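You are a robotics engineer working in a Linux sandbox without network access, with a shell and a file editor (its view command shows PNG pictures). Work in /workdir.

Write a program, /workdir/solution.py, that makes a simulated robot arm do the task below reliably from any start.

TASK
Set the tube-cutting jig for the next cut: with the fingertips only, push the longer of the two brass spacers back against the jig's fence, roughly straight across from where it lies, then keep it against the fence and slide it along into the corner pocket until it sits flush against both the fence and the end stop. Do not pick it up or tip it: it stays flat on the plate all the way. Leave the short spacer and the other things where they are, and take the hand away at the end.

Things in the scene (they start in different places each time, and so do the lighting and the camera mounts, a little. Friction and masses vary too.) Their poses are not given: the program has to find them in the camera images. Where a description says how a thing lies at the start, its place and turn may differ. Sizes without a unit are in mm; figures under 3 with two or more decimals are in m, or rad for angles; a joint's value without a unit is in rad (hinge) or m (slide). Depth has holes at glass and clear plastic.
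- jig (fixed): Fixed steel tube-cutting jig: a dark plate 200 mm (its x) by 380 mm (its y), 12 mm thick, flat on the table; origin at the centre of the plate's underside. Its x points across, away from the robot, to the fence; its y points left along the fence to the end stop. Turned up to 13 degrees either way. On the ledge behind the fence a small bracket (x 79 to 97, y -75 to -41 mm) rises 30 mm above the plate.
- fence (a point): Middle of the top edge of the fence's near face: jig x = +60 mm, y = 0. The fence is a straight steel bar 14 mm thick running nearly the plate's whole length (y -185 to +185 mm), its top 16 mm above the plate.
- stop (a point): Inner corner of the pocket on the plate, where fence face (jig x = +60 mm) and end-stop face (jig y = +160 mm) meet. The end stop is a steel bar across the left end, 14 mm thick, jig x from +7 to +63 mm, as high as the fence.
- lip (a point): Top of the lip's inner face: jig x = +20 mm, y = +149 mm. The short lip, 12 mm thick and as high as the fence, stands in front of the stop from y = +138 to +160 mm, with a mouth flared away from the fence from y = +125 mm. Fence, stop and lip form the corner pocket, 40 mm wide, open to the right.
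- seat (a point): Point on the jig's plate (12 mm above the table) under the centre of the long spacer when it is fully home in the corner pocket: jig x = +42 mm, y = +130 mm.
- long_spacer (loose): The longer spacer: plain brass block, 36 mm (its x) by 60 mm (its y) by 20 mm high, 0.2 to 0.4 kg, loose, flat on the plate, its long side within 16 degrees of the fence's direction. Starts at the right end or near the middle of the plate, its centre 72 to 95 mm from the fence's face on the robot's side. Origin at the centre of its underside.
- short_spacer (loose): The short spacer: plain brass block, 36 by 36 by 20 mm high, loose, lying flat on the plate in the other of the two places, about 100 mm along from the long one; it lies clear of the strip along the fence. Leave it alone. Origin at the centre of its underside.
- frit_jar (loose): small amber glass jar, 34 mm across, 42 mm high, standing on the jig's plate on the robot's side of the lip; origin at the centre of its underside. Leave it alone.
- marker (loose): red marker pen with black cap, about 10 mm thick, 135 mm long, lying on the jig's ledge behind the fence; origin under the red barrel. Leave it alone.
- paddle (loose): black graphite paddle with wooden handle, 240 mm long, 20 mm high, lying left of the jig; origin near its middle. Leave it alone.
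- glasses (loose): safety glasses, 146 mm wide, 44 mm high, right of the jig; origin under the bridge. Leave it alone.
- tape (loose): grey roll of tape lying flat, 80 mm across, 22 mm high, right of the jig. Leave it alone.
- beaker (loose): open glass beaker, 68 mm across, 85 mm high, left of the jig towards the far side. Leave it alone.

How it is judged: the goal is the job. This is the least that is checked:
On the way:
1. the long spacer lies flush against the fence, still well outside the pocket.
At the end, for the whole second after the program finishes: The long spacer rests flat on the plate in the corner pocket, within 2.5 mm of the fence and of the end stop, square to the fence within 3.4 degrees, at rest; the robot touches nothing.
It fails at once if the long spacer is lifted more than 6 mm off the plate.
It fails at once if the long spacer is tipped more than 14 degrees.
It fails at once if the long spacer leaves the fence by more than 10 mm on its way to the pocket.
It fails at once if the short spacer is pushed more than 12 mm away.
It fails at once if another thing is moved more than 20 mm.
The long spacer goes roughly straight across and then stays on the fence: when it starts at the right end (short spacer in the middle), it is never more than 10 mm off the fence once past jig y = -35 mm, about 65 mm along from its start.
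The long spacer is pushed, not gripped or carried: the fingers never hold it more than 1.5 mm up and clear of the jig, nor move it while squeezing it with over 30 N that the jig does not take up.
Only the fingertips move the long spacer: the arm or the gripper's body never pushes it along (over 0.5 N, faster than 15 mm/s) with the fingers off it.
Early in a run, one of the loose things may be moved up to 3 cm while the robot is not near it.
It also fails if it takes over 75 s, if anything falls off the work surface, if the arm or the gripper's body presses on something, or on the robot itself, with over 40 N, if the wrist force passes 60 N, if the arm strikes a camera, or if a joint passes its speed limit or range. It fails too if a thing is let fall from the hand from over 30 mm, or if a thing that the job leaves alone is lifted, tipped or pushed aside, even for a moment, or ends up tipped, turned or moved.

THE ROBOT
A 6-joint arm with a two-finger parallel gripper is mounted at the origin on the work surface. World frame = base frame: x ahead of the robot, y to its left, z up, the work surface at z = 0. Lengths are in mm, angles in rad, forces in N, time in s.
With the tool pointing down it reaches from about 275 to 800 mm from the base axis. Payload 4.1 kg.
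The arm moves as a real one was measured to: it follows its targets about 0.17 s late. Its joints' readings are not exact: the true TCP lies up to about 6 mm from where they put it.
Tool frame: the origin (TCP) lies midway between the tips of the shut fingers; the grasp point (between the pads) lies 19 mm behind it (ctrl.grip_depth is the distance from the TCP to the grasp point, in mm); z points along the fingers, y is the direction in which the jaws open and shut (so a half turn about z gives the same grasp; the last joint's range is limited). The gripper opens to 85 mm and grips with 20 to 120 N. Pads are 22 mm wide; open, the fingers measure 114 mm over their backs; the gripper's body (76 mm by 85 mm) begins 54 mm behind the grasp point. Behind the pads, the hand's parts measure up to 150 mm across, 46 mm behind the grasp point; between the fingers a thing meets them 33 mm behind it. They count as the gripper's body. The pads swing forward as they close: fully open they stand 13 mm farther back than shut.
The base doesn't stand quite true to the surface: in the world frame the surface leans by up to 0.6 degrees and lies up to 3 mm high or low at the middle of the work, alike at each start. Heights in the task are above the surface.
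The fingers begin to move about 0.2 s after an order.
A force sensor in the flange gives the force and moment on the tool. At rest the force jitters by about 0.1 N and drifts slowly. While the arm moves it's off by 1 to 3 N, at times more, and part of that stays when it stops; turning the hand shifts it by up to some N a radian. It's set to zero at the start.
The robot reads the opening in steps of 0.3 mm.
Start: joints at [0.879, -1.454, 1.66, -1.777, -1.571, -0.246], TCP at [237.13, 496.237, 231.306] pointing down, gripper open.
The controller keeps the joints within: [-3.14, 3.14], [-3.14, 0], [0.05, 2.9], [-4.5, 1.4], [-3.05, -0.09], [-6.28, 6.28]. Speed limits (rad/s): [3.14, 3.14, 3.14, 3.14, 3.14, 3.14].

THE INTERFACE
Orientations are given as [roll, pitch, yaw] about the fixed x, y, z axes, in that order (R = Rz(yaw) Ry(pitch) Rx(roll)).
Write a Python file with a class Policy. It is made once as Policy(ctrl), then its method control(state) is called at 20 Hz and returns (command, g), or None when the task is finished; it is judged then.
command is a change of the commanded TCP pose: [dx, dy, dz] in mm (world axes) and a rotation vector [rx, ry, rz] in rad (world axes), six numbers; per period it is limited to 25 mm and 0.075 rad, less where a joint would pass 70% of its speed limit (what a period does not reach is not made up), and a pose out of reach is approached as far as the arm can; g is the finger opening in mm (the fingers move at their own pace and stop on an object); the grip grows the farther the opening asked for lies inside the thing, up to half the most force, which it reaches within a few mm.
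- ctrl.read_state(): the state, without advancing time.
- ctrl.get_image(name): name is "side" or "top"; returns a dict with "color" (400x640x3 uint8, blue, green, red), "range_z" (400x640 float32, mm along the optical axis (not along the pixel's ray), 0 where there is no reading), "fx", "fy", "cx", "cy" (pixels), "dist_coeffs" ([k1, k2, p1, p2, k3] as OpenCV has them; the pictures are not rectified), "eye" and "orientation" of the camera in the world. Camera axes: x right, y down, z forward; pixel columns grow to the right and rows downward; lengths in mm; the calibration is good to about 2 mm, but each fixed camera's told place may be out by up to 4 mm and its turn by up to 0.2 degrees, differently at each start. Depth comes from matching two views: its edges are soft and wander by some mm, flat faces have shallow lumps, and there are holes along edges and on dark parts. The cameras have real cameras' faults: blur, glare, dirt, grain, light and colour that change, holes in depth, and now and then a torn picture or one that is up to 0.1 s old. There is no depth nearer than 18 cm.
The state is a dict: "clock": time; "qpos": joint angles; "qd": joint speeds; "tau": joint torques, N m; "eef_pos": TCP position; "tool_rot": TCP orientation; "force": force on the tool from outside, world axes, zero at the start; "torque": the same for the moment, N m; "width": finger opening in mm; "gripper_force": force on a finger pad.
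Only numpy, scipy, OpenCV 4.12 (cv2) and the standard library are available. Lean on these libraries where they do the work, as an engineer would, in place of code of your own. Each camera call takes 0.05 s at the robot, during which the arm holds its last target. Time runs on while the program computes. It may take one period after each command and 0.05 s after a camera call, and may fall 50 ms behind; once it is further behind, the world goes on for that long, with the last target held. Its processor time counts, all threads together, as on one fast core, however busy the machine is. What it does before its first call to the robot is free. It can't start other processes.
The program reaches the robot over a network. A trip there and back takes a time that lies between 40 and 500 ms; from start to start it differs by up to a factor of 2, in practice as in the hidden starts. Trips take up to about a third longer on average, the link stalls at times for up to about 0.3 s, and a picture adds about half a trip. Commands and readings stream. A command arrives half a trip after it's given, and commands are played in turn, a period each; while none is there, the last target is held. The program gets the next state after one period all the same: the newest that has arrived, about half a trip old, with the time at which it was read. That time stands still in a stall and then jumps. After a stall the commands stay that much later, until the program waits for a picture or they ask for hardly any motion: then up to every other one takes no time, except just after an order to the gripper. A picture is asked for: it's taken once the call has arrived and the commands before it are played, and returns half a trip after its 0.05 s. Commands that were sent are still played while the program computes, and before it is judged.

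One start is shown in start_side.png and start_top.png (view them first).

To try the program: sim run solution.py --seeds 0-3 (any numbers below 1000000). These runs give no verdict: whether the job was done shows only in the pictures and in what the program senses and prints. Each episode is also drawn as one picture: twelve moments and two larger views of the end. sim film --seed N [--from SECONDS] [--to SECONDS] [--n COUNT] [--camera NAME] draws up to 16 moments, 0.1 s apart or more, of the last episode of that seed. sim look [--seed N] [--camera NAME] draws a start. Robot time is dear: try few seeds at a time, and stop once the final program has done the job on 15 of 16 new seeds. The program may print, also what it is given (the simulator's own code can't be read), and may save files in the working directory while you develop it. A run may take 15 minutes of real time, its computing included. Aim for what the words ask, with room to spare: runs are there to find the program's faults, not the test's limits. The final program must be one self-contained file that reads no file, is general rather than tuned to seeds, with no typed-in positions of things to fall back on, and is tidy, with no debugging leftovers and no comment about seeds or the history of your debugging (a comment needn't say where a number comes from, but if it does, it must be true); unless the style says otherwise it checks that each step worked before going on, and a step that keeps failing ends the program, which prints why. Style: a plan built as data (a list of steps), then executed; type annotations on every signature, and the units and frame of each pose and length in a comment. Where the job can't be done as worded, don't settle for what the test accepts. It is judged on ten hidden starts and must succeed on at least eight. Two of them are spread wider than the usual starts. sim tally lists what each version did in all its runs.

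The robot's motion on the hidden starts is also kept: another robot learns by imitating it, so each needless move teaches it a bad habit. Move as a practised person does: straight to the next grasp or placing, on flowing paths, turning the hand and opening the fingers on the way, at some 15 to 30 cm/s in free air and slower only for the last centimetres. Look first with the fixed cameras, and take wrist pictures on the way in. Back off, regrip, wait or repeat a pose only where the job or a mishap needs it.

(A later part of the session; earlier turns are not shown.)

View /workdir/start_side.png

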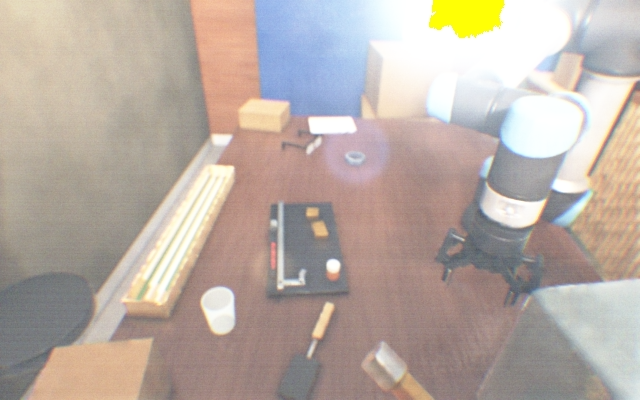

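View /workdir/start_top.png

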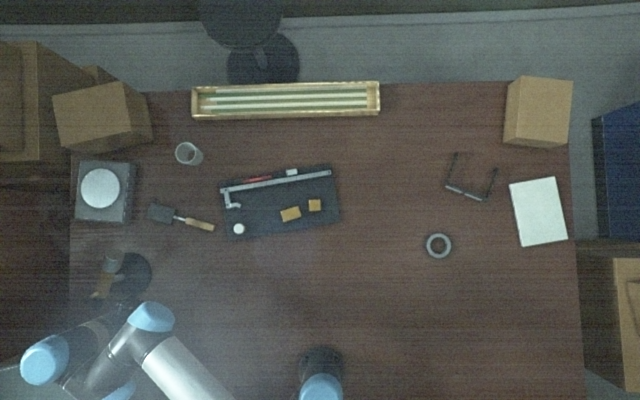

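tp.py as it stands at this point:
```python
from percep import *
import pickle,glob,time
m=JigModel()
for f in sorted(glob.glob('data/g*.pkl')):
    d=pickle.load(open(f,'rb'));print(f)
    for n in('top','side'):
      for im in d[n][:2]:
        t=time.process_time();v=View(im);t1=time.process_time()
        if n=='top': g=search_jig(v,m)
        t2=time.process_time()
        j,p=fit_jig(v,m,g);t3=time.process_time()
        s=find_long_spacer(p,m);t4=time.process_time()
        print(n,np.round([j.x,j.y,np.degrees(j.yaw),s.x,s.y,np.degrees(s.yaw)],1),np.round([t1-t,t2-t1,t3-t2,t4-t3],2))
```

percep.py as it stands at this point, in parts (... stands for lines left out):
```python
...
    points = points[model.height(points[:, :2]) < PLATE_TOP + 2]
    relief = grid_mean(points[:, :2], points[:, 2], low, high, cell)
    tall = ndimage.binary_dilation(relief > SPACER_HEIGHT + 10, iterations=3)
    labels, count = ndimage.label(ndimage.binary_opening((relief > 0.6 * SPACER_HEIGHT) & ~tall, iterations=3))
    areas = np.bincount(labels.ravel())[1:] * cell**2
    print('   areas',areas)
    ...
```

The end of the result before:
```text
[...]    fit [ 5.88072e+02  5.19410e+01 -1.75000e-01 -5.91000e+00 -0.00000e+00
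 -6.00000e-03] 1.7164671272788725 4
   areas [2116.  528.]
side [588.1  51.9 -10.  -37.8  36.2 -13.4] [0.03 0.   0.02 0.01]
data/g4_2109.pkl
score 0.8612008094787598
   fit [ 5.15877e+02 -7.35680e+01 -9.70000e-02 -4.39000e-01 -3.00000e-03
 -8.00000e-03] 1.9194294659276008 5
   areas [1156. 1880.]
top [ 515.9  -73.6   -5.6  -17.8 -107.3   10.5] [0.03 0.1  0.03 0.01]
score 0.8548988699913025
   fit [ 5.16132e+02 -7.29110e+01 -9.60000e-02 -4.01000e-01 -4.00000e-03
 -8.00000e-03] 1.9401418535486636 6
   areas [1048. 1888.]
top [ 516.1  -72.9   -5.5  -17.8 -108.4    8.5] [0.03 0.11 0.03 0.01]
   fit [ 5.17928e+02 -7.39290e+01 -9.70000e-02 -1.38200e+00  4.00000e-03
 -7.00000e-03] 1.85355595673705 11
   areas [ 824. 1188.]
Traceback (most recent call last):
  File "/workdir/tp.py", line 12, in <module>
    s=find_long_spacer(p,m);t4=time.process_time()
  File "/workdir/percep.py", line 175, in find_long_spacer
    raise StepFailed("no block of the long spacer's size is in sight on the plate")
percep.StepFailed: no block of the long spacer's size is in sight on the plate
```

```bash
cd /workdir; sed -i 's/relief > 0.6 \* SPACER/relief > 0.45 * SPACER/' percep.py; OMP_NUM_THREADS=1 python3 tp.py | grep -E '^(top|side|data|   areas)' | tail -30
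cat > explore_tail.py <<'E'

import pickle, os
class Policy:
    def __init__(s, ctrl):
        s.c=ctrl; s.m=JigModel(); s.gen=None; s.log=[]; s.g=85; s.tag=''; s.ims={}
    def control(s, st):
        s.st=st
        if s.gen is None:
            s.cmd=np.array([*st['eef_pos'],st['tool_rot'][2]]); s.gen=s.run()
        try: t=next(s.gen)
        except StopIteration:
            pickle.dump((s.log,s.ims,s.jig),open(f'/workdir/data/e_{s.jig.x:.0f}_{s.jig.y:.0f}.pkl','wb')); return None
        d=t-s.cmd; s.cmd=t.copy()
        s.log.append((s.tag,st['clock'],t.copy(),st['eef_pos'],st['force'],st['torque'],st['width']))
        return [*d[:3],0,0,d[3]], s.g
    def W(s,x,y,z): return np.array([*s.jig.to_parent([x,y]),z+12,s.jig.yaw])
    def move(s,t,v):
        a=s.cmd.copy(); n=int(np.linalg.norm((t-a)[:3])/v*20*1.5)+2
        for i in range(1,n+1):
            u=i/n; yield a+(t-a)*(3*u*u-2*u**3)
    def wait(s,n):
        for i in range(n): yield s.cmd
    def creep(s,d,v,thr,mx):
        f0=s.st['force'].copy(); d=np.array([*s.jig.matrix()@d[:2],d[2],0])
        for i in range(int(mx/v*20)):
            if -(s.st['force']-f0)@d[:3]>thr: break
            yield s.cmd+d*v/20
        print(s.tag,s.jig.from_parent(s.st['eef_pos'][:2]),s.st['eef_pos'][2]-12,s.st['force'])
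    def run(s):
        im=s.c.get_image('top'); s.ims['top0']=im; v=View(im)
        s.jig,p=fit_jig(v,s.m,search_jig(v,s.m)); sp=find_long_spacer(p,s.m); print(s.jig,sp)
        s.g=24; s.tag='app'
        f=sp.to_parent([-18,0]); x0=f[0]-11-16
        yield from s.move(s.W(x0,f[1],40),250)
        yield from s.wait(4)
        s.ims['side1']=s.c.get_image('side'); s.ims['top1']=s.c.get_image('top'); s.ims['st1']=s.c.read_state()
        yield from s.move(s.W(x0,f[1],10),60)
        yield from s.wait(10)
        s.tag='z'; yield from s.creep(np.array([0,0,-1.]),4,4,20)
        yield from s.wait(12)
        s.tag='up'; yield from s.move(s.cmd+[0,0,10,0],30); z=s.cmd[2]-12
        s.tag='push'; yield from s.move(s.W(13-10,f[1],z),60)
        s.tag='x'; yield from s.creep(np.array([1,0,0.]),5,8,22)
        yield from s.wait(15); x=s.jig.from_parent(s.cmd[:2])[0]
        s.tag='hop'; yield from s.move(s.W(x-8,f[1],z+25),60); s.g=0
        yield from s.move(s.W(x+24,f[1]-55,z+25),100)
        yield from s.move(s.W(x+24,f[1]-55,z),60)
        s.tag='slide'; yield from s.move(s.W(x+26,100-7-10,z),80)
        s.tag='y'; yield from s.creep(np.array([0,1,0.]),5,8,22)
        yield from s.wait(15); y=s.jig.from_parent(s.cmd[:2])[1]
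        s.tag='away'; yield from s.move(s.W(x+26,y-10,z),60)
        yield from s.move(s.W(x+26,y-10,z+50),100)
        yield from s.move(s.W(-120,y+200,z+150),200)
        yield from s.wait(5)
        s.ims['top2']=s.c.get_image('top');s.ims['side2']=s.c.get_image('side')
E
cat percep.py explore_tail.py > explore.py; sim run explore.py --seeds 0-1; ls pics data
```

```text
   areas [2032. 1280.]
top [533.3  -7.7 -12.1 -18.8  -5.4   6.9] [0.03 0.09 0.04 0.01]
   areas [2004.  960.]
side [528.3  -7.4 -12.1 -20.3  -2.8  13.5] [0.03 0.   0.02 0.01]
   areas [1944.  888.]
side [527.4  -7.3 -12.2 -19.   -1.9  11.5] [0.03 0.   0.03 0.01]
data/g2_867.pkl
   areas [2360. 1704.]
top [645.2  72.4  11.4 -56.9  43.   -7.6] [0.03 0.09 0.03 0.01]
   areas [2392. 1544.]
top [645.2  72.7  11.4 -56.1  43.3 -10.5] [0.03 0.09 0.03 0.01]
   areas [2388.  960.]
side [648.   64.3  11.1 -55.4  44.8  -8.5] [0.03 0.   0.03 0.01]
   areas [2356.  780.]
side [647.2  64.2  11.  -55.1  43.9  -9.6] [0.03 0.   0.03 0.01]
data/g3_866.pkl
   areas [2012. 1268.]
top [586.4  52.6 -10.3 -34.9  33.9 -11.4] [0.03 0.09 0.03 0.01]
   areas [1972. 1196.]
top [586.3  52.1 -10.3 -35.8  35.  -10.3] [0.03 0.09 0.02 0.01]
   areas [2168.  924.]
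side [587.8  51.6 -10.1 -37.3  36.1 -14.1] [0.03 0.   0.02 0.01]
   areas [2404.  836.]
side [588.1  51.9 -10.  -37.8  36.2 -13.4] [0.03 0.   0.02 0.01]
data/g4_2109.pkl
   areas [1336. 2084.]
top [ 515.9  -73.6   -5.6  -17.8 -107.3   10.5] [0.03 0.1  0.02 0.01]
   areas [1212. 2144.]
top [ 516.1  -72.9   -5.5  -17.8 -108.4    8.5] [0.03 0.1  0.03 0.01]
   areas [ 976. 1456.]
seed 0: ran (27.12 s, 0.18 s of it while the program computed)
  peaks (forces smoothed over 0.04 s; joint_speed as a share of its limit): {'wrist_N': 46.31, 'joint_speed': 0.18}
  printed:
    score 0.8515610098838806
       fit [ 5.33469e+02 -7.86700e+00 -2.07000e-01 -7.10000e-01 -2.00000e-03
     -9.00000e-03] 1.873971531696529 8
       areas [2120. 1336.]
    Pose2(x=np.float64(533.469224799137), y=np.float64(-7.867102624063547), yaw=np.float64(-0.2070210303155741)) Pose2(x=np.float64(-18.580837100343118), y=np.float64(-4.504194066399128), yaw=np.float64(0.1906239962355072))
    z [-63.2147223   -7.94012821] 1.7222408795040707 [ 2.66772217 -6.59621495  8.49744693]
    x [11.41206984 -7.81242507] 10.115001386078625 [-4.22174098 -4.63391809  7.46084264]
    y [39.94781815 84.46547682] 10.065918018365718 [ 2.94347100e+00 -1.75666567e+01 -1.53501724e-02]
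seed 1: ran (26.67 s, 0.17 s of it while the program computed)
  peaks (forces smoothed over 0.04 s; joint_speed as a share of its limit): {'wrist_N': 34.78, 'joint_speed': 0.15}
  printed:
    score 0.8248845338821411
       fit [ 6.45212e+02  7.24370e+01  2.00000e-01 -6.04800e+00 -5.00000e-03
      0.00000e+00] 2.0447687134509174 12
       areas [2360. 1704.]
    Pose2(x=np.float64(645.2116077285394), y=np.float64(72.43653511407943), yaw=np.float64(0.19978252477927783)) Pose2(x=np.float64(-56.939566422426026), y=np.float64(42.97016561993936), yaw=np.float64(-0.13204282397386233))
    z [-101.71417502   45.30381932] 1.0197639192192849 [-7.56518343 -0.56494481  7.38258851]
    x [15.88995761 45.35804145] 9.54276104623069 [-15.74256165  -2.42406271   6.85795952]
    y [43.86351911 79.31952744] 9.590767872971416 [ -3.8143531  -13.02782557  -0.28346581]
seed 0 drawn, picture: /workdir/pics/film_8_0.png
seed 1 drawn, picture: /workdir/pics/film_8_1.png
2 run
data:
e_533_-8.pkl
e_645_72.pkl
g0_865.pkl
g1_864.pkl
g2_867.pkl
g3_866.pkl
g4_2109.pkl
g5_2106.pkl

pics:
film_8_0.png
film_8_1.png
Traceback (most recent call last):
  File "/workdir/tp.py", line 12, in <module>
    s=find_long_spacer(p,m);t4=time.process_time()
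  File "/workdir/percep.py", line 175, in find_long_spacer
    raise StepFailed("no block of the long spacer's size is in sight on the plate")
percep.StepFailed: no block of the long spacer's size is in sight on the plate
```

View /workdir/pics/film_8_0.png

```bash
cd /workdir; python3 -c "import matplotlib; print('mpl')"; cat > pl.py <<'E'
import pickle,glob,sys,numpy as np
import percep
class U(pickle.Unpickler):
    def find_class(s,m,n): return percep.Pose2 if n=='Pose2' else super().find_class(m,n)
def load(f): return U(open(f,'rb')).load()
if __name__=='__main__':
  np.set_printoptions(suppress=True,precision=2,linewidth=200)
  log,ims,j=load(sys.argv[1])
  for i,(tag,t,c,p,f,m,w) in enumerate(log):
    if tag in('app','away') and i%5: continue
    if tag in('hop','up') and i%2: continue
    print(tag,f'{t:.2f}',np.r_[j.from_parent(c[:2]),c[2]-12],np.r_[j.from_parent(p[:2]),p[2]-12],np.r_[f[:2]@j.matrix(),f[2]],round(w,1))
E
python3 pl.py data/e_533_-8.pkl
```

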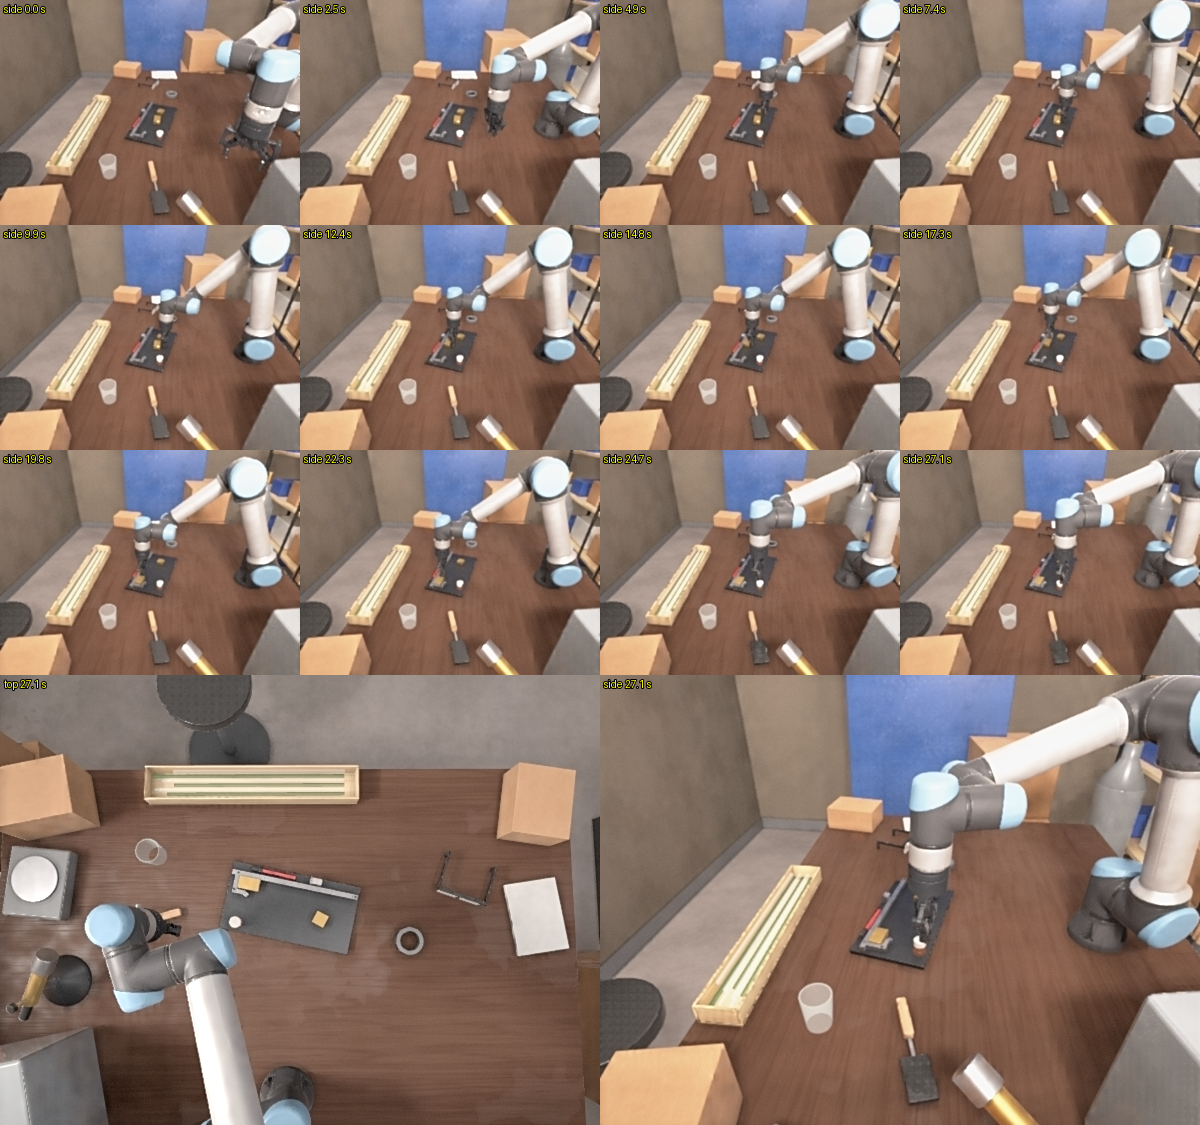

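```text
app 0.00 [-393.44  432.17  219.2 ] [-393.63  432.43  219.3 ] [0. 0. 0.] 85.5
app 0.66 [-386.95  423.52  215.68] [-393.62  432.42  219.31] [-0.18 -0.05  0.03] 85.5
app 0.93 [-372.3   403.99  207.72] [-390.89  428.78  217.79] [-0.15  0.43 -0.61] 69.9
app 1.16 [-350.86  375.42  196.09] [-382.07  417.13  213.07] [-0.15  0.33  0.18] 34.9
app 1.40 [-324.02  339.65  181.52] [-365.77  395.6   204.33] [ 0.04  2.18 -0.73] 24.0
app 1.66 [-293.17  298.52  164.78] [-341.64  363.68  191.33] [ 1.11  1.05 -0.2 ] 24.0
app 1.92 [-259.68  253.89  146.61] [-312.25  324.72  175.45] [2.98 0.48 0.12] 24.0
app 2.17 [-224.95  207.6   127.76] [-280.25  282.27  158.13] [ 2.46 -0.16 -0.58] 24.0
app 2.41 [-190.36  161.5   108.98] [-247.36  238.54  140.26] [ 4.4  -0.83 -0.6 ] 24.0
app 2.65 [-157.29  117.42   91.04] [-214.76  195.09  122.54] [ 5.06 -1.44 -0.51] 24.0
app 2.91 [-127.13   77.22   74.67] [-179.67  148.31  103.46] [ 6.63 -3.01 -0.41] 24.0
app 3.17 [-101.26   42.74   60.63] [-145.5   102.63   84.9 ] [ 5.79 -3.4  -0.52] 24.0
app 3.42 [-81.07  15.83  49.67] [-117.88   65.59   69.86] [ 6.22 -4.51 -0.16] 24.0
app 3.67 [-67.94  -1.67  42.54] [-93.29  32.55  56.45] [ 6.3  -4.7  -0.32] 24.0
app 3.92 [-63.25  -7.91  40.  ] [-75.76   8.94  46.84] [ 6.44 -4.99 -0.55] 24.0
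app 4.17 [-63.25  -7.91  39.7 ] [-65.96  -4.27  41.5 ] [ 7.25 -5.76 -0.43] 24.0
app 5.08 [-63.25  -7.91  31.43] [-63.25  -7.91  39.99] [ 7.41 -5.97 -0.73] 24.0
app 5.32 [-63.25  -7.91  18.57] [-63.19  -7.91  37.08] [ 7.78 -5.71 -0.87] 24.0
app 5.58 [-63.25  -7.91  10.3 ] [-63.24  -7.91  26.07] [ 7.6  -5.67 -0.08] 24.0
app 5.83 [-63.25  -7.91  10.  ] [-63.26  -7.92  14.62] [ 7.48 -5.73 -0.37] 24.0
app 6.07 [-63.25  -7.91  10.  ] [-63.29  -7.91  10.35] [ 7.7  -5.42  0.1 ] 24.0
z 6.15 [-63.25  -7.91   9.8 ] [-63.27  -7.91  10.13] [ 7.9  -5.47 -0.48] 24.0
z 6.22 [-63.25  -7.91   9.6 ] [-63.26  -7.91  10.06] [ 7.71 -5.62 -0.36] 24.0
z 6.26 [-63.25  -7.91   9.4 ] [-63.26  -7.91  10.04] [ 7.78 -5.47 -0.48] 24.0
z 6.32 [-63.25  -7.91   9.2 ] [-63.26  -7.91  10.02] [ 7.88 -5.55 -0.53] 24.0
z 6.38 [-63.25  -7.91   9.  ] [-63.25  -7.91  10.01] [ 7.97 -5.24 -0.72] 24.0
z 6.42 [-63.25  -7.91   8.8 ] [-63.25  -7.91  10.01] [ 7.71 -5.52 -0.67] 24.0
z 6.46 [-63.25  -7.91   8.6 ] [-63.24  -7.91   9.99] [ 7.79 -5.55 -0.5 ] 24.0
z 6.53 [-63.25  -7.91   8.4 ] [-63.24  -7.91   9.89] [ 7.68 -5.6  -0.55] 24.0
z 6.56 [-63.25  -7.91   8.2 ] [-63.24  -7.91   9.8 ] [ 7.67 -5.84 -0.56] 24.0
z 6.62 [-63.25  -7.91   8.  ] [-63.24  -7.91   9.59] [ 7.32 -5.53 -0.09] 24.0
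z 6.67 [-63.25  -7.91   7.8 ] [-63.25  -7.91   9.41] [ 7.49 -5.24  0.02] 24.0
z 6.72 [-63.25  -7.91   7.6 ] [-63.25  -7.91   9.25] [ 7.49 -5.4  -0.23] 24.0
z 6.77 [-63.25  -7.91   7.4 ] [-63.24  -7.91   9.06] [ 7.5  -5.49 -0.38] 24.0
z 6.83 [-63.25  -7.91   7.2 ] [-63.25  -7.91   8.83] [ 7.52 -5.19 -0.25] 24.0
z 6.88 [-63.25  -7.91   7.  ] [-63.25  -7.91   8.63] [ 7.15 -5.31 -0.36] 24.0
z 6.92 [-63.25  -7.91   6.8 ] [-63.25  -7.91   8.46] [ 7.01 -5.3  -0.09] 24.0
z 6.96 [-63.25  -7.91   6.6 ] [-63.25  -7.91   8.3 ] [ 7.06 -5.35 -0.18] 24.0
z 7.02 [-63.25  -7.91   6.4 ] [-63.25  -7.91   8.07] [ 7.09 -5.42 -0.37] 24.0
z 7.08 [-63.25  -7.91   6.2 ] [-63.25  -7.91   7.83] [ 7.16 -5.41 -0.14] 24.0
z 7.12 [-63.25  -7.91   6.  ] [-63.25  -7.91   7.67] [ 7.07 -5.31 -0.07] 24.0
z 7.16 [-63.25  -7.91   5.8 ] [-63.25  -7.91   7.5 ] [ 7.16 -5.15  0.34] 24.0
z 7.22 [-63.25  -7.91   5.6 ] [-63.26  -7.91   7.23] [ 7.26 -5.13 -0.04] 24.0
z 7.28 [-63.25  -7.91   5.4 ] [-63.25  -7.91   7.03] [ 7.68 -5.12 -0.49] 24.0
z 7.33 [-63.25  -7.91   5.2 ] [-63.25  -7.91   6.83] [ 7.79 -5.41 -0.18] 24.0
z 7.38 [-63.25  -7.91   5.  ] [-63.25  -7.91   6.63] [ 8.04 -5.44 -0.27] 24.0
z 7.42 [-63.25  -7.91   4.8 ] [-63.25  -7.91   6.43] [ 7.5  -5.66 -0.61] 24.0
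z 7.47 [-63.25  -7.91   4.6 ] [-63.25  -7.91   6.23] [ 8.08 -5.72 -0.59] 24.0
z 7.52 [-63.25  -7.91   4.4 ] [-63.25  -7.91   6.07] [ 8.14 -5.6  -0.28] 24.0
z 7.58 [-63.25  -7.91   4.2 ] [-63.25  -7.91   5.83] [ 8.08 -5.28 -0.28] 24.0
z 7.61 [-63.25  -7.91   4.  ] [-63.25  -7.91   5.7 ] [ 8.11 -5.3  -0.29] 24.0
z 7.66 [-63.25  -7.91   3.8 ] [-63.25  -7.91   5.5 ] [ 8.19 -5.1  -0.33] 24.0
z 7.72 [-63.25  -7.91   3.6 ] [-63.25  -7.91   5.23] [ 7.95 -5.29 -0.48] 24.0
z 7.78 [-63.25  -7.91   3.4 ] [-63.25  -7.91   5.03] [ 8.23 -4.88 -0.42] 24.0
z 7.83 [-63.25  -7.91   3.2 ] [-63.26  -7.91   4.83] [ 8.16 -5.18 -0.43] 24.0
z 7.88 [-63.25  -7.91   3.  ] [-63.25  -7.91   4.63] [ 8.35 -4.92 -0.35] 24.0
z 7.92 [-63.25  -7.91   2.8 ] [-63.25  -7.91   4.47] [ 8.17 -4.62 -0.11] 24.0
z 7.97 [-63.25  -7.91   2.6 ] [-63.26  -7.91   4.23] [ 8.01 -5.58 -0.28] 24.0
z 8.02 [-63.25  -7.91   2.4 ] [-63.25  -7.91   4.07] [ 8.21 -5.57  0.18] 24.0
z 8.06 [-63.25  -7.91   2.2 ] [-63.25  -7.91   3.9 ] [ 8.46 -5.19 -0.25] 24.0
z 8.12 [-63.25  -7.91   2.  ] [-63.25  -7.91   3.67] [ 8.08 -5.14  0.08] 24.0
z 8.17 [-63.25  -7.91   1.8 ] [-63.26  -7.91   3.46] [ 8.   -5.3   0.07] 24.0
z 8.22 [-63.25  -7.91   1.6 ] [-63.25  -7.91   3.27] [ 7.89 -5.48  0.33] 24.0
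z 8.28 [-63.25  -7.91   1.4 ] [-63.25  -7.91   3.04] [ 8.01 -5.43  0.18] 24.0
z 8.32 [-63.25  -7.91   1.2 ] [-63.25  -7.91   2.87] [ 7.75 -5.45  0.56] 24.0
z 8.38 [-63.25  -7.91   1.  ] [-63.25  -7.91   2.63] [ 7.85 -5.91  0.01] 24.0
z 8.42 [-63.25  -7.91   0.8 ] [-63.25  -7.91   2.47] [ 7.55 -5.75  0.52] 24.0
z 8.46 [-63.25  -7.91   0.6 ] [-63.25  -7.91   2.3 ] [ 7.72 -5.65  0.57] 24.0
z 8.51 [-63.25  -7.91   0.4 ] [-63.25  -7.91   2.1 ] [ 7.81 -5.38  0.25] 24.0
z 8.57 [-63.25  -7.91   0.2 ] [-63.25  -7.91   1.83] [ 7.68 -5.82  0.55] 24.0
z 8.62 [-63.25  -7.91   0.2 ] [-63.21  -7.94   1.72] [ 3.97 -5.91  8.5 ] 24.0
z 8.67 [-63.25  -7.91   0.2 ] [-63.19  -7.95   1.67] [ 1.48 -5.89 12.91] 24.0
z 8.72 [-63.25  -7.91   0.2 ] [-63.16  -7.96   1.62] [-0.96 -5.67 18.23] 24.0
z 8.78 [-63.25  -7.91   0.2 ] [-63.13  -7.99   1.56] [-3.51 -5.48 23.82] 24.0
z 8.82 [-63.25  -7.91   0.2 ] [-63.11  -7.99   1.5 ] [-6.52 -5.33 27.83] 24.0
z 8.88 [-63.25  -7.91   0.2 ] [-63.08  -8.01   1.45] [-9.22 -5.55 33.71] 24.0
z 8.93 [-63.25  -7.91   0.2 ] [-63.06  -8.02   1.41] [-11.25  -5.35  37.95] 24.0
z 8.97 [-63.25  -7.91   0.2 ] [-63.05  -8.02   1.39] [-12.13  -5.75  39.47] 24.0
z 9.01 [-63.25  -7.91   0.2 ] [-63.05  -8.02   1.39] [-12.82  -5.41  40.19] 24.0
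z 9.07 [-63.25  -7.91   0.2 ] [-63.04  -8.02   1.38] [-13.2   -5.56  40.98] 24.0
z 9.12 [-63.25  -7.91   0.2 ] [-63.04  -8.02   1.38] [-13.52  -5.37  41.42] 24.0
z 9.15 [-63.25  -7.91   0.2 ] [-63.04  -8.02   1.38] [-13.5   -5.66  41.21] 24.0
up 9.28 [-63.25  -7.91   0.94] [-63.04  -8.02   1.38] [-13.63  -5.36  41.62] 24.0
up 9.37 [-63.25  -7.91   2.79] [-63.04  -8.02   1.38] [-13.33  -5.66  41.29] 24.0
up 9.45 [-63.25  -7.91   5.2 ] [-63.04  -8.02   1.38] [-13.58  -5.57  41.31] 24.0
up 9.57 [-63.25  -7.91   7.61] [-63.07  -8.01   1.45] [-10.07  -5.61  34.17] 24.0
up 9.68 [-63.25  -7.91   9.46] [-63.21  -7.93   1.7 ] [ 1.23 -6.61 10.57] 24.0
up 9.78 [-63.25  -7.91  10.2 ] [-63.26  -7.9    2.42] [ 7.5  -6.59  0.04] 24.0
push 9.81 [-63.1   -7.91  10.2 ] [-63.27  -7.9    2.94] [ 7.83 -6.6   0.2 ] 24.0
push 9.85 [-62.63  -7.91  10.2 ] [-63.27  -7.91   3.73] [ 8.12 -5.87  0.53] 24.0
push 9.93 [-61.88  -7.91  10.2 ] [-63.26  -7.91   5.35] [ 8.   -6.13  0.39] 24.0
push 9.97 [-60.86  -7.91  10.2 ] [-63.25  -7.91   6.46] [ 7.06 -6.69  0.11] 24.0
push 10.03 [-59.58  -7.91  10.2 ] [-63.24  -7.91   7.51] [ 6.89 -5.9  -1.25] 24.0
push 10.07 [-58.08  -7.91  10.2 ] [-63.23  -7.91   8.41] [ 7.15 -5.54 -0.3 ] 24.0
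push 10.10 [-56.36  -7.91  10.2 ] [-63.22  -7.91   8.79] [ 7.63 -5.5   0.23] 24.0
push 10.18 [-54.45  -7.91  10.2 ] [-63.17  -7.91   9.58] [ 8.07 -5.44 -0.26] 24.0
push 10.22 [-52.37  -7.91  10.2 ] [-63.07  -7.9    9.82] [ 7.58 -5.83 -0.48] 24.0
push 10.27 [-50.12  -7.91  10.2 ] [-62.8   -7.88   9.99] [ 7.66 -5.82 -0.68] 24.0
push 10.32 [-47.74  -7.91  10.2 ] [-62.3   -7.88  10.09] [ 7.7  -6.31 -0.3 ] 24.0
push 10.37 [-45.23  -7.91  10.2 ] [-61.56  -7.9   10.15] [ 7.17 -6.19 -0.03] 24.0
push 10.43 [-42.62  -7.91  10.2 ] [-60.38  -7.9   10.18] [ 7.68 -5.52 -0.14] 24.0
push 10.47 [-39.93  -7.91  10.2 ] [-59.13  -7.9   10.2 ] [ 7.61 -5.21 -0.34] 24.0
push 10.53 [-37.18  -7.91  10.2 ] [-57.64  -7.91  10.21] [ 6.81 -5.92 -0.34] 24.0
push 10.57 [-34.38  -7.91  10.2 ] [-55.94  -7.91  10.21] [ 6.98 -6.    0.1 ] 24.0
push 10.61 [-31.55  -7.91  10.2 ] [-54.71  -7.9   10.21] [ 7.63 -6.16 -0.13] 24.0
push 10.68 [-28.71  -7.91  10.2 ] [-52.09  -7.88  10.13] [ 7.11 -5.57  0.18] 24.0
push 10.71 [-25.88  -7.91  10.2 ] [-50.62  -7.88  10.15] [ 6.5  -5.69  0.51] 24.0
push 10.78 [-23.08  -7.91  10.2 ] [-47.51  -7.87  10.17] [ 5.83 -5.79  0.27] 24.0
push 10.81 [-20.32  -7.91  10.2 ] [-45.88  -7.87  10.17] [ 6.32 -5.96  0.23] 24.0
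push 10.88 [-17.63  -7.91  10.2 ] [-42.47  -7.87  10.18] [ 6.05 -5.55 -0.22] 24.0
push 10.92 [-15.02  -7.91  10.2 ] [-40.27  -7.89  10.17] [ 7.26 -5.59 -0.78] 24.0
push 10.97 [-12.52  -7.91  10.2 ] [-37.55  -7.9   10.18] [ 6.93 -5.41 -0.49] 24.0
push 11.01 [-10.14  -7.91  10.2 ] [-35.25  -7.9   10.18] [ 6.61 -5.91 -0.56] 24.0
push 11.07 [-7.89 -7.91 10.2 ] [-31.52  -7.91  10.19] [ 5.7  -5.89 -0.84] 24.0
push 11.12 [-5.8  -7.91 10.2 ] [-28.71  -7.9   10.19] [ 5.96 -6.41  0.01] 24.0
push 11.17 [-3.89 -7.91 10.2 ] [-26.37  -7.91  10.2 ] [ 5.43 -5.98 -0.46] 24.0
push 11.22 [-2.17 -7.91 10.2 ] [-23.13  -7.91  10.2 ] [ 6.29 -5.83  0.18] 24.0
push 11.28 [-0.67 -7.91 10.2 ] [-20.41  -7.91  10.21] [ 5.05 -6.27  0.2 ] 24.0
push 11.31 [ 0.6  -7.91 10.2 ] [-18.63  -7.91  10.21] [ 6.04 -6.07  0.28] 24.0
push 11.36 [ 1.62 -7.91 10.2 ] [-16.02  -7.91  10.21] [ 5.64 -5.93  0.36] 24.0
push 11.42 [ 2.38 -7.91 10.2 ] [-13.11  -7.91  10.21] [ 6.49 -6.54 -0.02] 24.0
push 11.47 [ 2.84 -7.91 10.2 ] [-10.35  -7.91  10.24] [ 6.43 -5.74 -0.59] 24.0
push 11.52 [ 3.   -7.91 10.2 ] [-8.48 -7.91 10.28] [ 6.33 -5.82  0.57] 24.0
x 11.57 [ 3.25 -7.91 10.2 ] [-6.41 -7.91 10.25] [ 6.29 -5.38  0.51] 24.0
x 11.62 [ 3.5  -7.91 10.2 ] [-4.21 -7.91 10.23] [ 5.85 -5.91  1.47] 24.0
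x 11.65 [ 3.75 -7.91 10.2 ] [-3.34 -7.91 10.23] [ 6.36 -5.7   1.7 ] 24.0
x 11.72 [ 4.   -7.91 10.2 ] [-1.29 -7.91 10.23] [ 6.95 -5.93  1.13] 24.0
x 11.77 [ 4.25 -7.91 10.2 ] [-0.02 -7.91 10.23] [ 6.51 -6.24  0.83] 24.0
x 11.82 [ 4.5  -7.91 10.2 ] [ 1.16 -7.91 10.22] [ 6.76 -5.74  1.01] 24.0
x 11.87 [ 4.75 -7.91 10.2 ] [ 1.77 -7.91 10.22] [ 6.2  -6.04  0.49] 24.0
x 11.90 [ 5.   -7.91 10.2 ] [ 2.15 -7.91 10.22] [ 7.3  -5.82  0.52] 24.0
x 11.97 [ 5.25 -7.91 10.2 ] [ 2.79 -7.91 10.22] [ 7.1  -6.04  0.49] 24.0
x 12.02 [ 5.5  -7.91 10.2 ] [ 3.08 -7.91 10.23] [ 6.89 -6.1   0.33] 24.0
x 12.06 [ 5.75 -7.91 10.2 ] [ 3.33 -7.91 10.23] [ 6.85 -5.61  0.5 ] 24.0
x 12.12 [ 6.   -7.91 10.2 ] [ 3.65 -7.91 10.23] [ 6.94 -5.68  0.71] 24.0
x 12.18 [ 6.25 -7.91 10.2 ] [ 3.95 -7.9  10.23] [ 6.64 -6.02  0.42] 24.0
x 12.22 [ 6.5  -7.91 10.2 ] [ 4.22 -7.91 10.23] [ 6.19 -5.42  0.67] 24.0
x 12.27 [ 6.75 -7.91 10.2 ] [ 4.43 -7.91 10.23] [ 5.96 -5.97  0.63] 24.0
x 12.32 [ 7.   -7.91 10.2 ] [ 4.72 -7.91 10.23] [ 5.83 -5.19  0.83] 24.0
x 12.38 [ 7.25 -7.91 10.2 ] [ 4.98 -7.9  10.24] [ 5.76 -5.32  0.95] 24.0
x 12.43 [ 7.5  -7.91 10.2 ] [ 5.23 -7.9  10.24] [ 5.94 -5.35  0.57] 24.0
x 12.47 [ 7.75 -7.91 10.2 ] [ 5.48 -7.91 10.23] [ 5.93 -5.47  1.36] 24.0
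x 12.53 [ 8.   -7.91 10.2 ] [ 5.72 -7.9  10.23] [ 6.3  -5.39  0.8 ] 24.0
x 12.57 [ 8.25 -7.91 10.2 ] [ 5.94 -7.91 10.24] [ 6.35 -5.12  0.88] 24.0
x 12.62 [ 8.5  -7.91 10.2 ] [ 6.22 -7.9  10.23] [ 6.36 -5.39  0.96] 24.0
x 12.68 [ 8.75 -7.91 10.2 ] [ 6.47 -7.9  10.23] [ 6.3  -5.49  0.87] 24.0
x 12.72 [ 9.   -7.91 10.2 ] [ 6.72 -7.9  10.23] [ 6.25 -5.21  1.13] 24.0
x 12.78 [ 9.25 -7.91 10.2 ] [ 6.97 -7.91 10.23] [ 6.3  -5.06  0.91] 24.0
x 12.82 [ 9.5  -7.91 10.2 ] [ 7.22 -7.9  10.23] [ 6.75 -5.11  1.02] 24.0
x 12.88 [ 9.75 -7.91 10.2 ] [ 7.48 -7.91 10.24] [ 6.38 -5.3   1.18] 24.0
x 12.93 [10.   -7.91 10.2 ] [ 7.72 -7.91 10.23] [ 6.61 -5.71  1.04] 24.0
x 12.96 [10.25 -7.91 10.2 ] [ 7.89 -7.91 10.23] [ 6.83 -5.81  1.44] 24.0
x 13.03 [10.5  -7.91 10.2 ] [ 8.23 -7.91 10.24] [ 6.76 -6.16  1.18] 24.0
x 13.06 [10.75 -7.91 10.2 ] [ 8.4  -7.9  10.24] [ 6.92 -5.77  1.17] 24.0
x 13.12 [11.   -7.91 10.2 ] [ 8.69 -7.9  10.24] [ 6.67 -5.59  1.36] 24.0
x 13.18 [11.25 -7.91 10.2 ] [ 8.98 -7.9  10.23] [ 6.47 -5.62  1.25] 24.0
x 13.22 [11.5  -7.91 10.2 ] [ 9.23 -7.91 10.24] [ 6.44 -6.21  1.32] 24.0
x 13.27 [11.75 -7.91 10.2 ] [ 9.44 -7.91 10.24] [ 6.23 -6.04  0.97] 24.0
x 13.32 [12.   -7.91 10.2 ] [ 9.69 -7.91 10.24] [ 6.42 -6.55  1.19] 24.0
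x 13.37 [12.25 -7.91 10.2 ] [ 9.94 -7.9  10.24] [ 5.85 -6.16  1.37] 24.0
x 13.42 [12.5  -7.91 10.2 ] [10.19 -7.9  10.24] [ 5.53 -5.87  1.32] 24.0
x 13.47 [12.75 -7.91 10.2 ] [10.48 -7.9  10.24] [ 5.27 -6.09  1.22] 24.0
x 13.53 [13.   -7.91 10.2 ] [10.73 -7.9  10.24] [ 5.45 -5.78  1.57] 24.0
x 13.57 [13.25 -7.91 10.2 ] [10.94 -7.91 10.24] [ 5.21 -5.84  1.08] 24.0
x 13.61 [13.5  -7.91 10.2 ] [11.12 -7.9  10.22] [ 4.35 -5.48  1.96] 24.0
x 13.68 [13.75 -7.91 10.2 ] [11.27 -7.84 10.17] [ 1.28 -5.15  4.25] 24.0
x 13.71 [14.   -7.91 10.2 ] [11.33 -7.82 10.15] [-0.45 -5.52  5.65] 24.0
x 13.76 [14.   -7.91 10.2 ] [11.41 -7.81 10.12] [-3.18 -5.4   7.46] 24.0
x 13.81 [14.   -7.91 10.2 ] [11.49 -7.81 10.09] [-6.79 -5.54 10.36] 24.0
x 13.88 [14.   -7.91 10.2 ] [11.57 -7.79 10.07] [-11.24  -5.52  14.17] 24.0
x 13.92 [14.   -7.91 10.2 ] [11.62 -7.79 10.05] [-14.21  -5.9   16.1 ] 24.0
x 13.97 [14.   -7.91 10.2 ] [11.69 -7.79 10.03] [-18.42  -6.12  19.62] 24.0
x 14.03 [14.   -7.91 10.2 ] [11.75 -7.78 10.02] [-21.31  -6.17  21.68] 24.0
x 14.05 [14.   -7.91 10.2 ] [11.79 -7.78 10.01] [-23.25  -6.06  23.  ] 24.0
x 14.10 [14.   -7.91 10.2 ] [11.84 -7.78 10.  ] [-25.99  -6.35  25.6 ] 24.0
x 14.17 [14.   -7.91 10.2 ] [11.87 -7.78  9.99] [-27.88  -6.35  26.85] 24.0
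x 14.22 [14.   -7.91 10.2 ] [11.89 -7.78  9.99] [-28.67  -6.4   27.28] 24.0
x 14.27 [14.   -7.91 10.2 ] [11.9  -7.77  9.99] [-29.32  -7.03  27.65] 24.0
x 14.32 [14.   -7.91 10.2 ] [11.89 -7.77  9.99] [-29.4   -6.65  27.76] 24.0
x 14.38 [14.   -7.91 10.2 ] [11.9  -7.78  9.99] [-29.46  -6.74  27.86] 24.0
x 14.42 [14.   -7.91 10.2 ] [11.9  -7.77  9.99] [-29.45  -6.41  27.96] 24.0
x 14.46 [14.   -7.91 10.2 ] [11.9  -7.77  9.98] [-29.3   -6.92  27.71] 24.0
hop 14.57 [13.61 -7.91 11.41] [11.9  -7.77  9.99] [-29.39  -6.82  27.96] 24.0
hop 14.65 [12.6  -7.91 14.59] [11.9  -7.77  9.99] [-29.52  -6.88  27.72] 24.0
hop 14.76 [11.18 -7.91 19.  ] [11.9  -7.78  9.99] [-29.33  -6.87  27.62] 24.0
hop 14.86 [ 9.6  -7.91 23.95] [11.81 -7.77 10.12] [-23.95  -6.95  18.85] 24.0
hop 14.96 [ 8.07 -7.91 28.72] [11.6  -7.79 10.9 ] [-6.88 -5.99 -1.95] 24.0
hop 15.07 [ 6.83 -7.91 32.6 ] [11.34 -7.82 14.17] [ 1.2  -5.95 -2.14] 24.0
hop 15.18 [ 6.1  -7.91 34.88] [10.79 -7.88 19.17] [ 7.35 -5.75 -0.62] 24.0
hop 15.28 [ 6.21 -8.28 35.2 ] [ 9.57 -7.91 24.04] [ 8.03 -5.98 -0.8 ] 24.0
hop 15.36 [  7.77 -10.96  35.2 ] [ 8.4  -7.91 27.82] [ 7.87 -6.27 -1.12] 24.0
hop 15.47 [ 10.58 -15.78  35.2 ] [ 7.07 -7.91 32.1 ] [ 7.13 -6.15 -0.58] 24.0
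hop 15.55 [ 14.3  -22.17  35.2 ] [ 6.56 -7.94 33.78] [ 7.52 -6.74 -1.03] 24.0
hop 15.67 [ 18.59 -29.56  35.2 ] [ 6.73 -8.87 34.86] [ 8.45 -5.31 -1.23] 24.0
hop 15.76 [ 23.14 -37.38  35.2 ] [  8.03 -11.26  35.1 ] [ 8.35 -4.67 -0.72] 11.9
hop 15.88 [ 27.61 -45.05  35.2 ] [ 11.09 -16.56  35.19] [ 7.16 -4.89 -0.16] 0.0
hop 15.96 [ 31.66 -52.01  35.2 ] [ 14.04 -21.62  35.21] [ 7.53 -4.94 -0.26] 0.0
hop 16.07 [ 34.96 -57.69  35.2 ] [ 18.86 -29.88  35.22] [ 7.86 -5.34 -0.03] 0.0
hop 16.18 [ 37.18 -61.51  35.2 ] [ 23.27 -37.44  35.21] [ 7.71 -5.58 -0.34] 0.0
hop 16.27 [ 38.   -62.91  35.2 ] [ 27.58 -44.87  35.21] [ 7.91 -5.61 -0.39] 0.0
hop 16.37 [ 38.   -62.91  33.82] [ 31.17 -51.06  35.21] [ 7.17 -6.51 -0.26] 0.0
hop 16.40 [ 38.   -62.91  30.24] [ 32.33 -53.08  35.2 ] [ 6.9  -6.42 -0.54] 0.0
hop 16.57 [ 38.   -62.91  25.36] [ 36.53 -60.37  35.2 ] [ 7.8  -5.21 -0.35] 0.0
hop 16.68 [ 38.   -62.91  20.04] [ 37.59 -62.18  35.13] [ 7.15 -5.27 -0.21] 0.0
hop 16.77 [ 38.   -62.91  15.16] [ 37.92 -62.7   34.27] [ 7.27 -5.4  -0.41] 0.0
hop 16.87 [ 38.   -62.91  11.58] [ 38.02 -62.85  32.04] [ 8.03 -5.69  0.37] 0.0
hop 16.97 [ 38.   -62.91  10.2 ] [ 38.05 -62.89  28.15] [ 7.2  -6.66 -0.05] 0.0
slide 17.02 [ 38.   -62.78  10.2 ] [ 38.05 -62.91  25.81] [ 7.52 -5.86  0.64] 0.0
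slide 17.06 [ 38.01 -62.37  10.2 ] [ 38.04 -62.91  23.75] [ 8.03 -5.46  0.77] 0.0
slide 17.12 [ 38.02 -61.7   10.2 ] [ 38.03 -62.91  20.42] [ 7.34 -5.88  0.92] 0.0
slide 17.17 [ 38.03 -60.79  10.2 ] [ 38.01 -62.91  18.42] [ 7.37 -5.86  0.07] 0.0
slide 17.22 [ 38.04 -59.63  10.2 ] [ 38.   -62.92  16.19] [ 7.55 -5.92 -0.37] 0.0
slide 17.27 [ 38.06 -58.25  10.2 ] [ 37.97 -62.91  14.25] [ 7.85 -6.29 -0.55] 0.0
slide 17.32 [ 38.09 -56.64  10.2 ] [ 37.95 -62.9   12.71] [ 7.55 -6.18 -0.36] 0.0
slide 17.37 [ 38.11 -54.83  10.2 ] [ 37.93 -62.76  11.65] [ 7.84 -6.45 -0.45] 0.0
slide 17.40 [ 38.14 -52.82  10.2 ] [ 37.94 -62.66  11.18] [ 7.47 -6.73 -0.21] 0.0
slide 17.47 [ 38.17 -50.62  10.2 ] [ 37.97 -62.17  10.64] [ 7.76 -7.5  -0.34] 0.0
slide 17.52 [ 38.2  -48.24  10.2 ] [ 37.99 -61.55  10.44] [ 7.45 -7.04 -0.85] 0.0
slide 17.57 [ 38.24 -45.69  10.2 ] [ 38.02 -60.53  10.31] [ 7.08 -6.69 -1.29] 0.0
slide 17.60 [ 38.27 -42.98  10.2 ] [ 38.03 -60.    10.29] [ 7.09 -6.63 -1.7 ] 0.0
slide 17.67 [ 38.31 -40.12  10.2 ] [ 38.06 -58.31  10.24] [ 6.71 -6.82 -0.61] 0.0
slide 17.73 [ 38.35 -37.12  10.2 ] [ 38.09 -56.51  10.22] [ 6.69 -5.71 -0.74] 0.0
slide 17.77 [ 38.4  -33.99  10.2 ] [ 38.12 -54.75  10.21] [ 7.11 -5.58 -0.48] 0.0
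slide 17.81 [ 38.44 -30.74  10.2 ] [ 38.14 -53.54  10.21] [ 7.44 -6.04 -0.19] -0.0
slide 17.88 [ 38.49 -27.38  10.2 ] [ 38.19 -50.71  10.21] [ 7.65 -6.54 -1.29] -0.0
slide 17.93 [ 38.53 -23.92  10.2 ] [ 38.21 -48.37  10.2 ] [ 7.86 -6.77 -0.29] -0.0
slide 17.97 [ 38.58 -20.37  10.2 ] [ 38.24 -46.29  10.19] [ 7.88 -6.83  0.14] -0.0
slide 18.01 [ 38.63 -16.75  10.2 ] [ 38.27 -44.09  10.18] [ 7.86 -6.78 -0.48] -0.0
slide 18.07 [ 38.68 -13.05  10.2 ] [ 38.31 -40.37  10.17] [ 7.68 -6.05 -0.57] -0.0
slide 18.12 [38.73 -9.29 10.2 ] [ 38.34 -37.91  10.16] [ 8.01 -6.5  -1.24] -0.0
slide 18.18 [38.79 -5.48 10.2 ] [ 38.39 -34.3   10.16] [ 7.71 -6.97 -1.92] -0.0
slide 18.22 [38.84 -1.64 10.2 ] [ 38.41 -31.64  10.14] [ 6.83 -8.14 -1.24] -0.0
slide 18.26 [38.89  2.24 10.2 ] [ 38.44 -28.89  10.14] [ 7.03 -7.47 -0.86] -0.0
slide 18.32 [38.95  6.14 10.2 ] [ 38.48 -24.92  10.13] [ 7.46 -7.91 -0.96] -0.0
slide 18.38 [39.   10.04 10.2 ] [ 38.54 -20.83  10.13] [ 7.13 -6.57  0.09] -0.0
slide 18.43 [39.05 13.95 10.2 ] [ 38.59 -17.23  10.13] [ 6.5  -6.98 -0.08] -0.0
slide 18.46 [39.11 17.85 10.2 ] [ 38.62 -14.79  10.12] [ 7.45 -7.18 -0.47] -0.0
slide 18.52 [39.16 21.72 10.2 ] [ 38.68 -10.46  10.12] [ 6.86 -7.35 -0.63] -0.0
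slide 18.57 [39.21 25.57 10.2 ] [38.73 -6.05 10.11] [ 6.97 -6.9  -0.14] -0.0
slide 18.62 [39.27 29.38 10.2 ] [38.78 -2.87 10.11] [ 5.94 -6.63 -1.29] -0.0
slide 18.67 [39.32 33.13 10.2 ] [38.83  0.98 10.12] [ 6.58 -7.   -1.74] -0.0
slide 18.73 [39.37 36.83 10.2 ] [38.89  5.5  10.11] [ 6.35 -7.03 -1.34] -0.0
slide 18.75 [39.42 40.46 10.2 ] [38.92  7.45 10.11] [ 6.93 -7.28 -0.93] -0.0
slide 18.82 [39.47 44.01 10.2 ] [38.99 12.63 10.12] [ 6.48 -6.18 -1.01] -0.0
slide 18.86 [39.51 47.47 10.2 ] [39.03 15.87 10.11] [ 7.29 -6.57 -0.83] -0.0
slide 18.92 [39.56 50.82 10.2 ] [39.09 20.39 10.11] [ 7.62 -6.86 -0.66] -0.0
slide 18.96 [39.6  54.07 10.2 ] [39.13 23.58 10.11] [ 7.62 -7.16 -0.87] -0.0
slide 19.02 [39.65 57.2  10.2 ] [39.19 28.03 10.11] [ 7.2  -7.71 -1.19] -0.0
slide 19.07 [39.69 60.2  10.2 ] [39.24 31.78 10.11] [ 6.49 -7.56 -1.  ] -0.0
slide 19.12 [39.73 63.06 10.2 ] [39.3  36.09 10.11] [ 6.68 -7.34 -0.05] -0.0
slide 19.16 [39.76 65.77 10.2 ] [39.36 38.51 10.13] [ 6.39 -7.02 -0.23] -0.0
slide 19.21 [39.8  68.32 10.2 ] [39.41 42.08 10.14] [ 7.06 -6.53 -0.35] -0.0
slide 19.27 [39.83 70.7  10.2 ] [39.47 46.13 10.15] [ 6.57 -7.14 -1.  ] -0.0
slide 19.32 [39.86 72.9  10.2 ] [39.52 50.06 10.15] [ 6.73 -7.48 -0.99] -0.0
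slide 19.38 [39.89 74.92 10.2 ] [39.56 53.31 10.14] [ 6.49 -7.36 -1.78] -0.0
slide 19.43 [39.91 76.73 10.2 ] [39.6  56.44 10.14] [ 7.26 -6.64 -0.71] -0.0
slide 19.45 [39.94 78.33 10.2 ] [39.62 57.96 10.14] [ 6.93 -6.53 -0.21] -0.0
slide 19.51 [39.96 79.72 10.2 ] [39.67 61.36 10.14] [ 7.43 -6.99 -0.44] -0.0
slide 19.57 [39.97 80.87 10.2 ] [39.71 65.03 10.14] [ 7.84 -6.28 -0.06] -0.0
slide 19.62 [39.98 81.79 10.2 ] [39.74 67.17 10.14] [ 7.55 -6.29 -0.22] -0.0
slide 19.67 [39.99 82.45 10.2 ] [39.77 69.59 10.14] [ 6.48 -6.34 -0.46] -0.0
slide 19.70 [40.   82.86 10.2 ] [39.78 71.1  10.14] [ 7.19 -7.37 -0.63] -0.0
slide 19.77 [40.  83.  10.2] [39.82 73.89 10.14] [ 7.23 -6.89 -0.39] -0.0
y 19.82 [40.   83.25 10.2 ] [39.84 75.75 10.14] [ 6.84 -7.62 -0.26] -0.0
y 19.86 [40.  83.5 10.2] [39.86 77.14 10.14] [ 6.91 -7.13 -0.75] -0.0
y 19.93 [40.   83.75 10.2 ] [39.88 79.06 10.13] [ 7.24 -7.   -0.05] -0.0
y 19.98 [40.  84.  10.2] [39.9  80.23 10.14] [ 7.04 -7.18 -0.22] -0.0
y 20.02 [40.   84.25 10.2 ] [39.91 81.17 10.14] [ 7.15 -6.48 -0.29] -0.0
y 20.06 [40.  84.5 10.2] [39.92 81.66 10.14] [ 7.4  -6.33 -0.42] -0.0
y 20.12 [40.   84.75 10.2 ] [39.93 82.35 10.14] [ 6.97 -6.4  -0.18] -0.0
y 20.18 [40.  85.  10.2] [39.93 82.72 10.14] [ 7.61 -6.4  -0.01] -0.0
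y 20.23 [40.   85.25 10.2 ] [39.94 83.04 10.14] [ 6.89 -6.64 -0.62] -0.0
y 20.27 [40.  85.5 10.2] [39.94 83.29 10.14] [ 7.25 -6.7  -0.79] -0.0
y 20.32 [40.   85.75 10.2 ] [39.94 83.6  10.14] [ 7.46 -6.74 -0.64] -0.0
y 20.37 [40.  86.  10.2] [39.94 83.81 10.14] [ 6.99 -8.07 -0.35] -0.0
y 20.42 [40.   86.25 10.2 ] [39.93 83.95 10.12] [ 7.2  -9.41 -0.59] -0.0
y 20.45 [40.  86.5 10.2] [39.93 84.02 10.1 ] [  7.19 -10.26  -0.64] -0.0
y 20.51 [40.   86.75 10.2 ] [39.93 84.15 10.09] [  7.21 -11.79  -0.68] -0.0
y 20.57 [40.  87.  10.2] [39.94 84.26 10.08] [  6.84 -13.56  -0.31] -0.0
y 20.61 [40.   87.25 10.2 ] [39.94 84.34 10.08] [  6.74 -14.59   0.01] -0.0
y 20.68 [40.   87.25 10.2 ] [39.95 84.47 10.07] [  6.49 -16.59  -0.02] -0.0
y 20.72 [40.   87.25 10.2 ] [39.96 84.54 10.06] [  6.16 -17.71   0.45] -0.0
y 20.77 [40.   87.25 10.2 ] [39.96 84.64 10.05] [  5.57 -19.52   0.83] -0.0
y 20.82 [40.   87.25 10.2 ] [39.96 84.73 10.05] [  5.27 -21.31   1.4 ] -0.0
y 20.86 [40.   87.25 10.2 ] [39.97 84.79 10.05] [  5.27 -22.29   1.59] -0.0
y 20.93 [40.   87.25 10.2 ] [39.97 84.9  10.04] [  4.3  -24.01   1.38] -0.0
y 20.97 [40.   87.25 10.2 ] [39.97 84.95 10.03] [  4.34 -25.06   1.71] -0.0
y 21.02 [40.   87.25 10.2 ] [39.98 84.99 10.03] [  3.9  -25.55   2.14] -0.0
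y 21.07 [40.   87.25 10.2 ] [39.98 85.01 10.02] [  4.07 -26.01   2.03] -0.0
y 21.12 [40.   87.25 10.2 ] [39.98 85.02 10.03] [  3.64 -26.05   2.02] -0.0
y 21.17 [40.   87.25 10.2 ] [39.98 85.02 10.02] [  3.68 -26.32   2.38] -0.0
y 21.20 [40.   87.25 10.2 ] [39.98 85.03 10.02] [  3.7  -26.24   2.41] -0.0
y 21.27 [40.   87.25 10.2 ] [39.98 85.03 10.03] [  3.77 -26.3    2.39] -0.0
y 21.31 [40.   87.25 10.2 ] [39.98 85.03 10.02] [  3.58 -26.6    2.09] -0.0
y 21.38 [40.   87.25 10.2 ] [39.99 85.03 10.03] [  3.73 -26.6    2.77] -0.0
away 21.55 [40.   79.84 10.2 ] [39.98 85.03 10.03] [  3.34 -26.31   2.37] -0.0
away 21.80 [40.   77.25 14.32] [40.   84.41 10.06] [  5.61 -16.67   1.06] -0.0
away 22.07 [40.   77.25 33.  ] [39.94 78.39 10.53] [ 7.89 -5.61  0.2 ] 0.0
away 22.15 [40.   77.25 53.2 ] [39.93 77.67 12.13] [ 7.42 -5.42 -1.12] 0.0
away 22.57 [39.76 77.57 60.35] [39.9  77.24 29.98] [ 7.42 -5.72 -0.79] 0.0
away 22.82 [31.89 87.9  65.27] [40.07 77.26 47.06] [ 7.58 -4.56 -0.51] 0.0
away 23.07 [ 15.   110.06  75.83] [39.94 77.49 59.03] [ 8.06 -7.14  0.13] 0.0
away 23.31 [ -8.08 140.36  90.25] [35.23 83.49 63.07] [ 7.9  -5.8  -0.63] 0.0
away 23.57 [-34.55 175.1  106.79] [ 20.29 103.24  72.53] [ 8.7  -6.73 -0.78] 0.0
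away 23.81 [-61.58 210.57 123.69] [  0.61 129.25  84.9 ] [ 8.72 -5.53 -0.5 ] 0.0
away 24.06 [-86.35 243.09 139.17] [-24.68 162.59 100.77] [ 7.21 -6.29 -1.65] 0.0
away 24.32 [-106.06  268.95  151.48] [-52.48 199.15 118.17] [ 7.13 -6.37  0.47] 0.0
away 24.56 [-117.87  284.45  158.87] [-77.32 231.71 133.68] [ 7.64 -5.45  0.67] 0.0
away 24.82 [-120.    287.25  160.2 ] [-99.68 260.91 147.62] [ 7.46 -6.26 -1.08] 0.0
Traceback (most recent call last):
  File "<string>", line 1, in <module>
    import matplotlib; print('mpl')
    ^^^^^^^^^^^^^^^^^
ModuleNotFoundError: No module named 'matplotlib'
```

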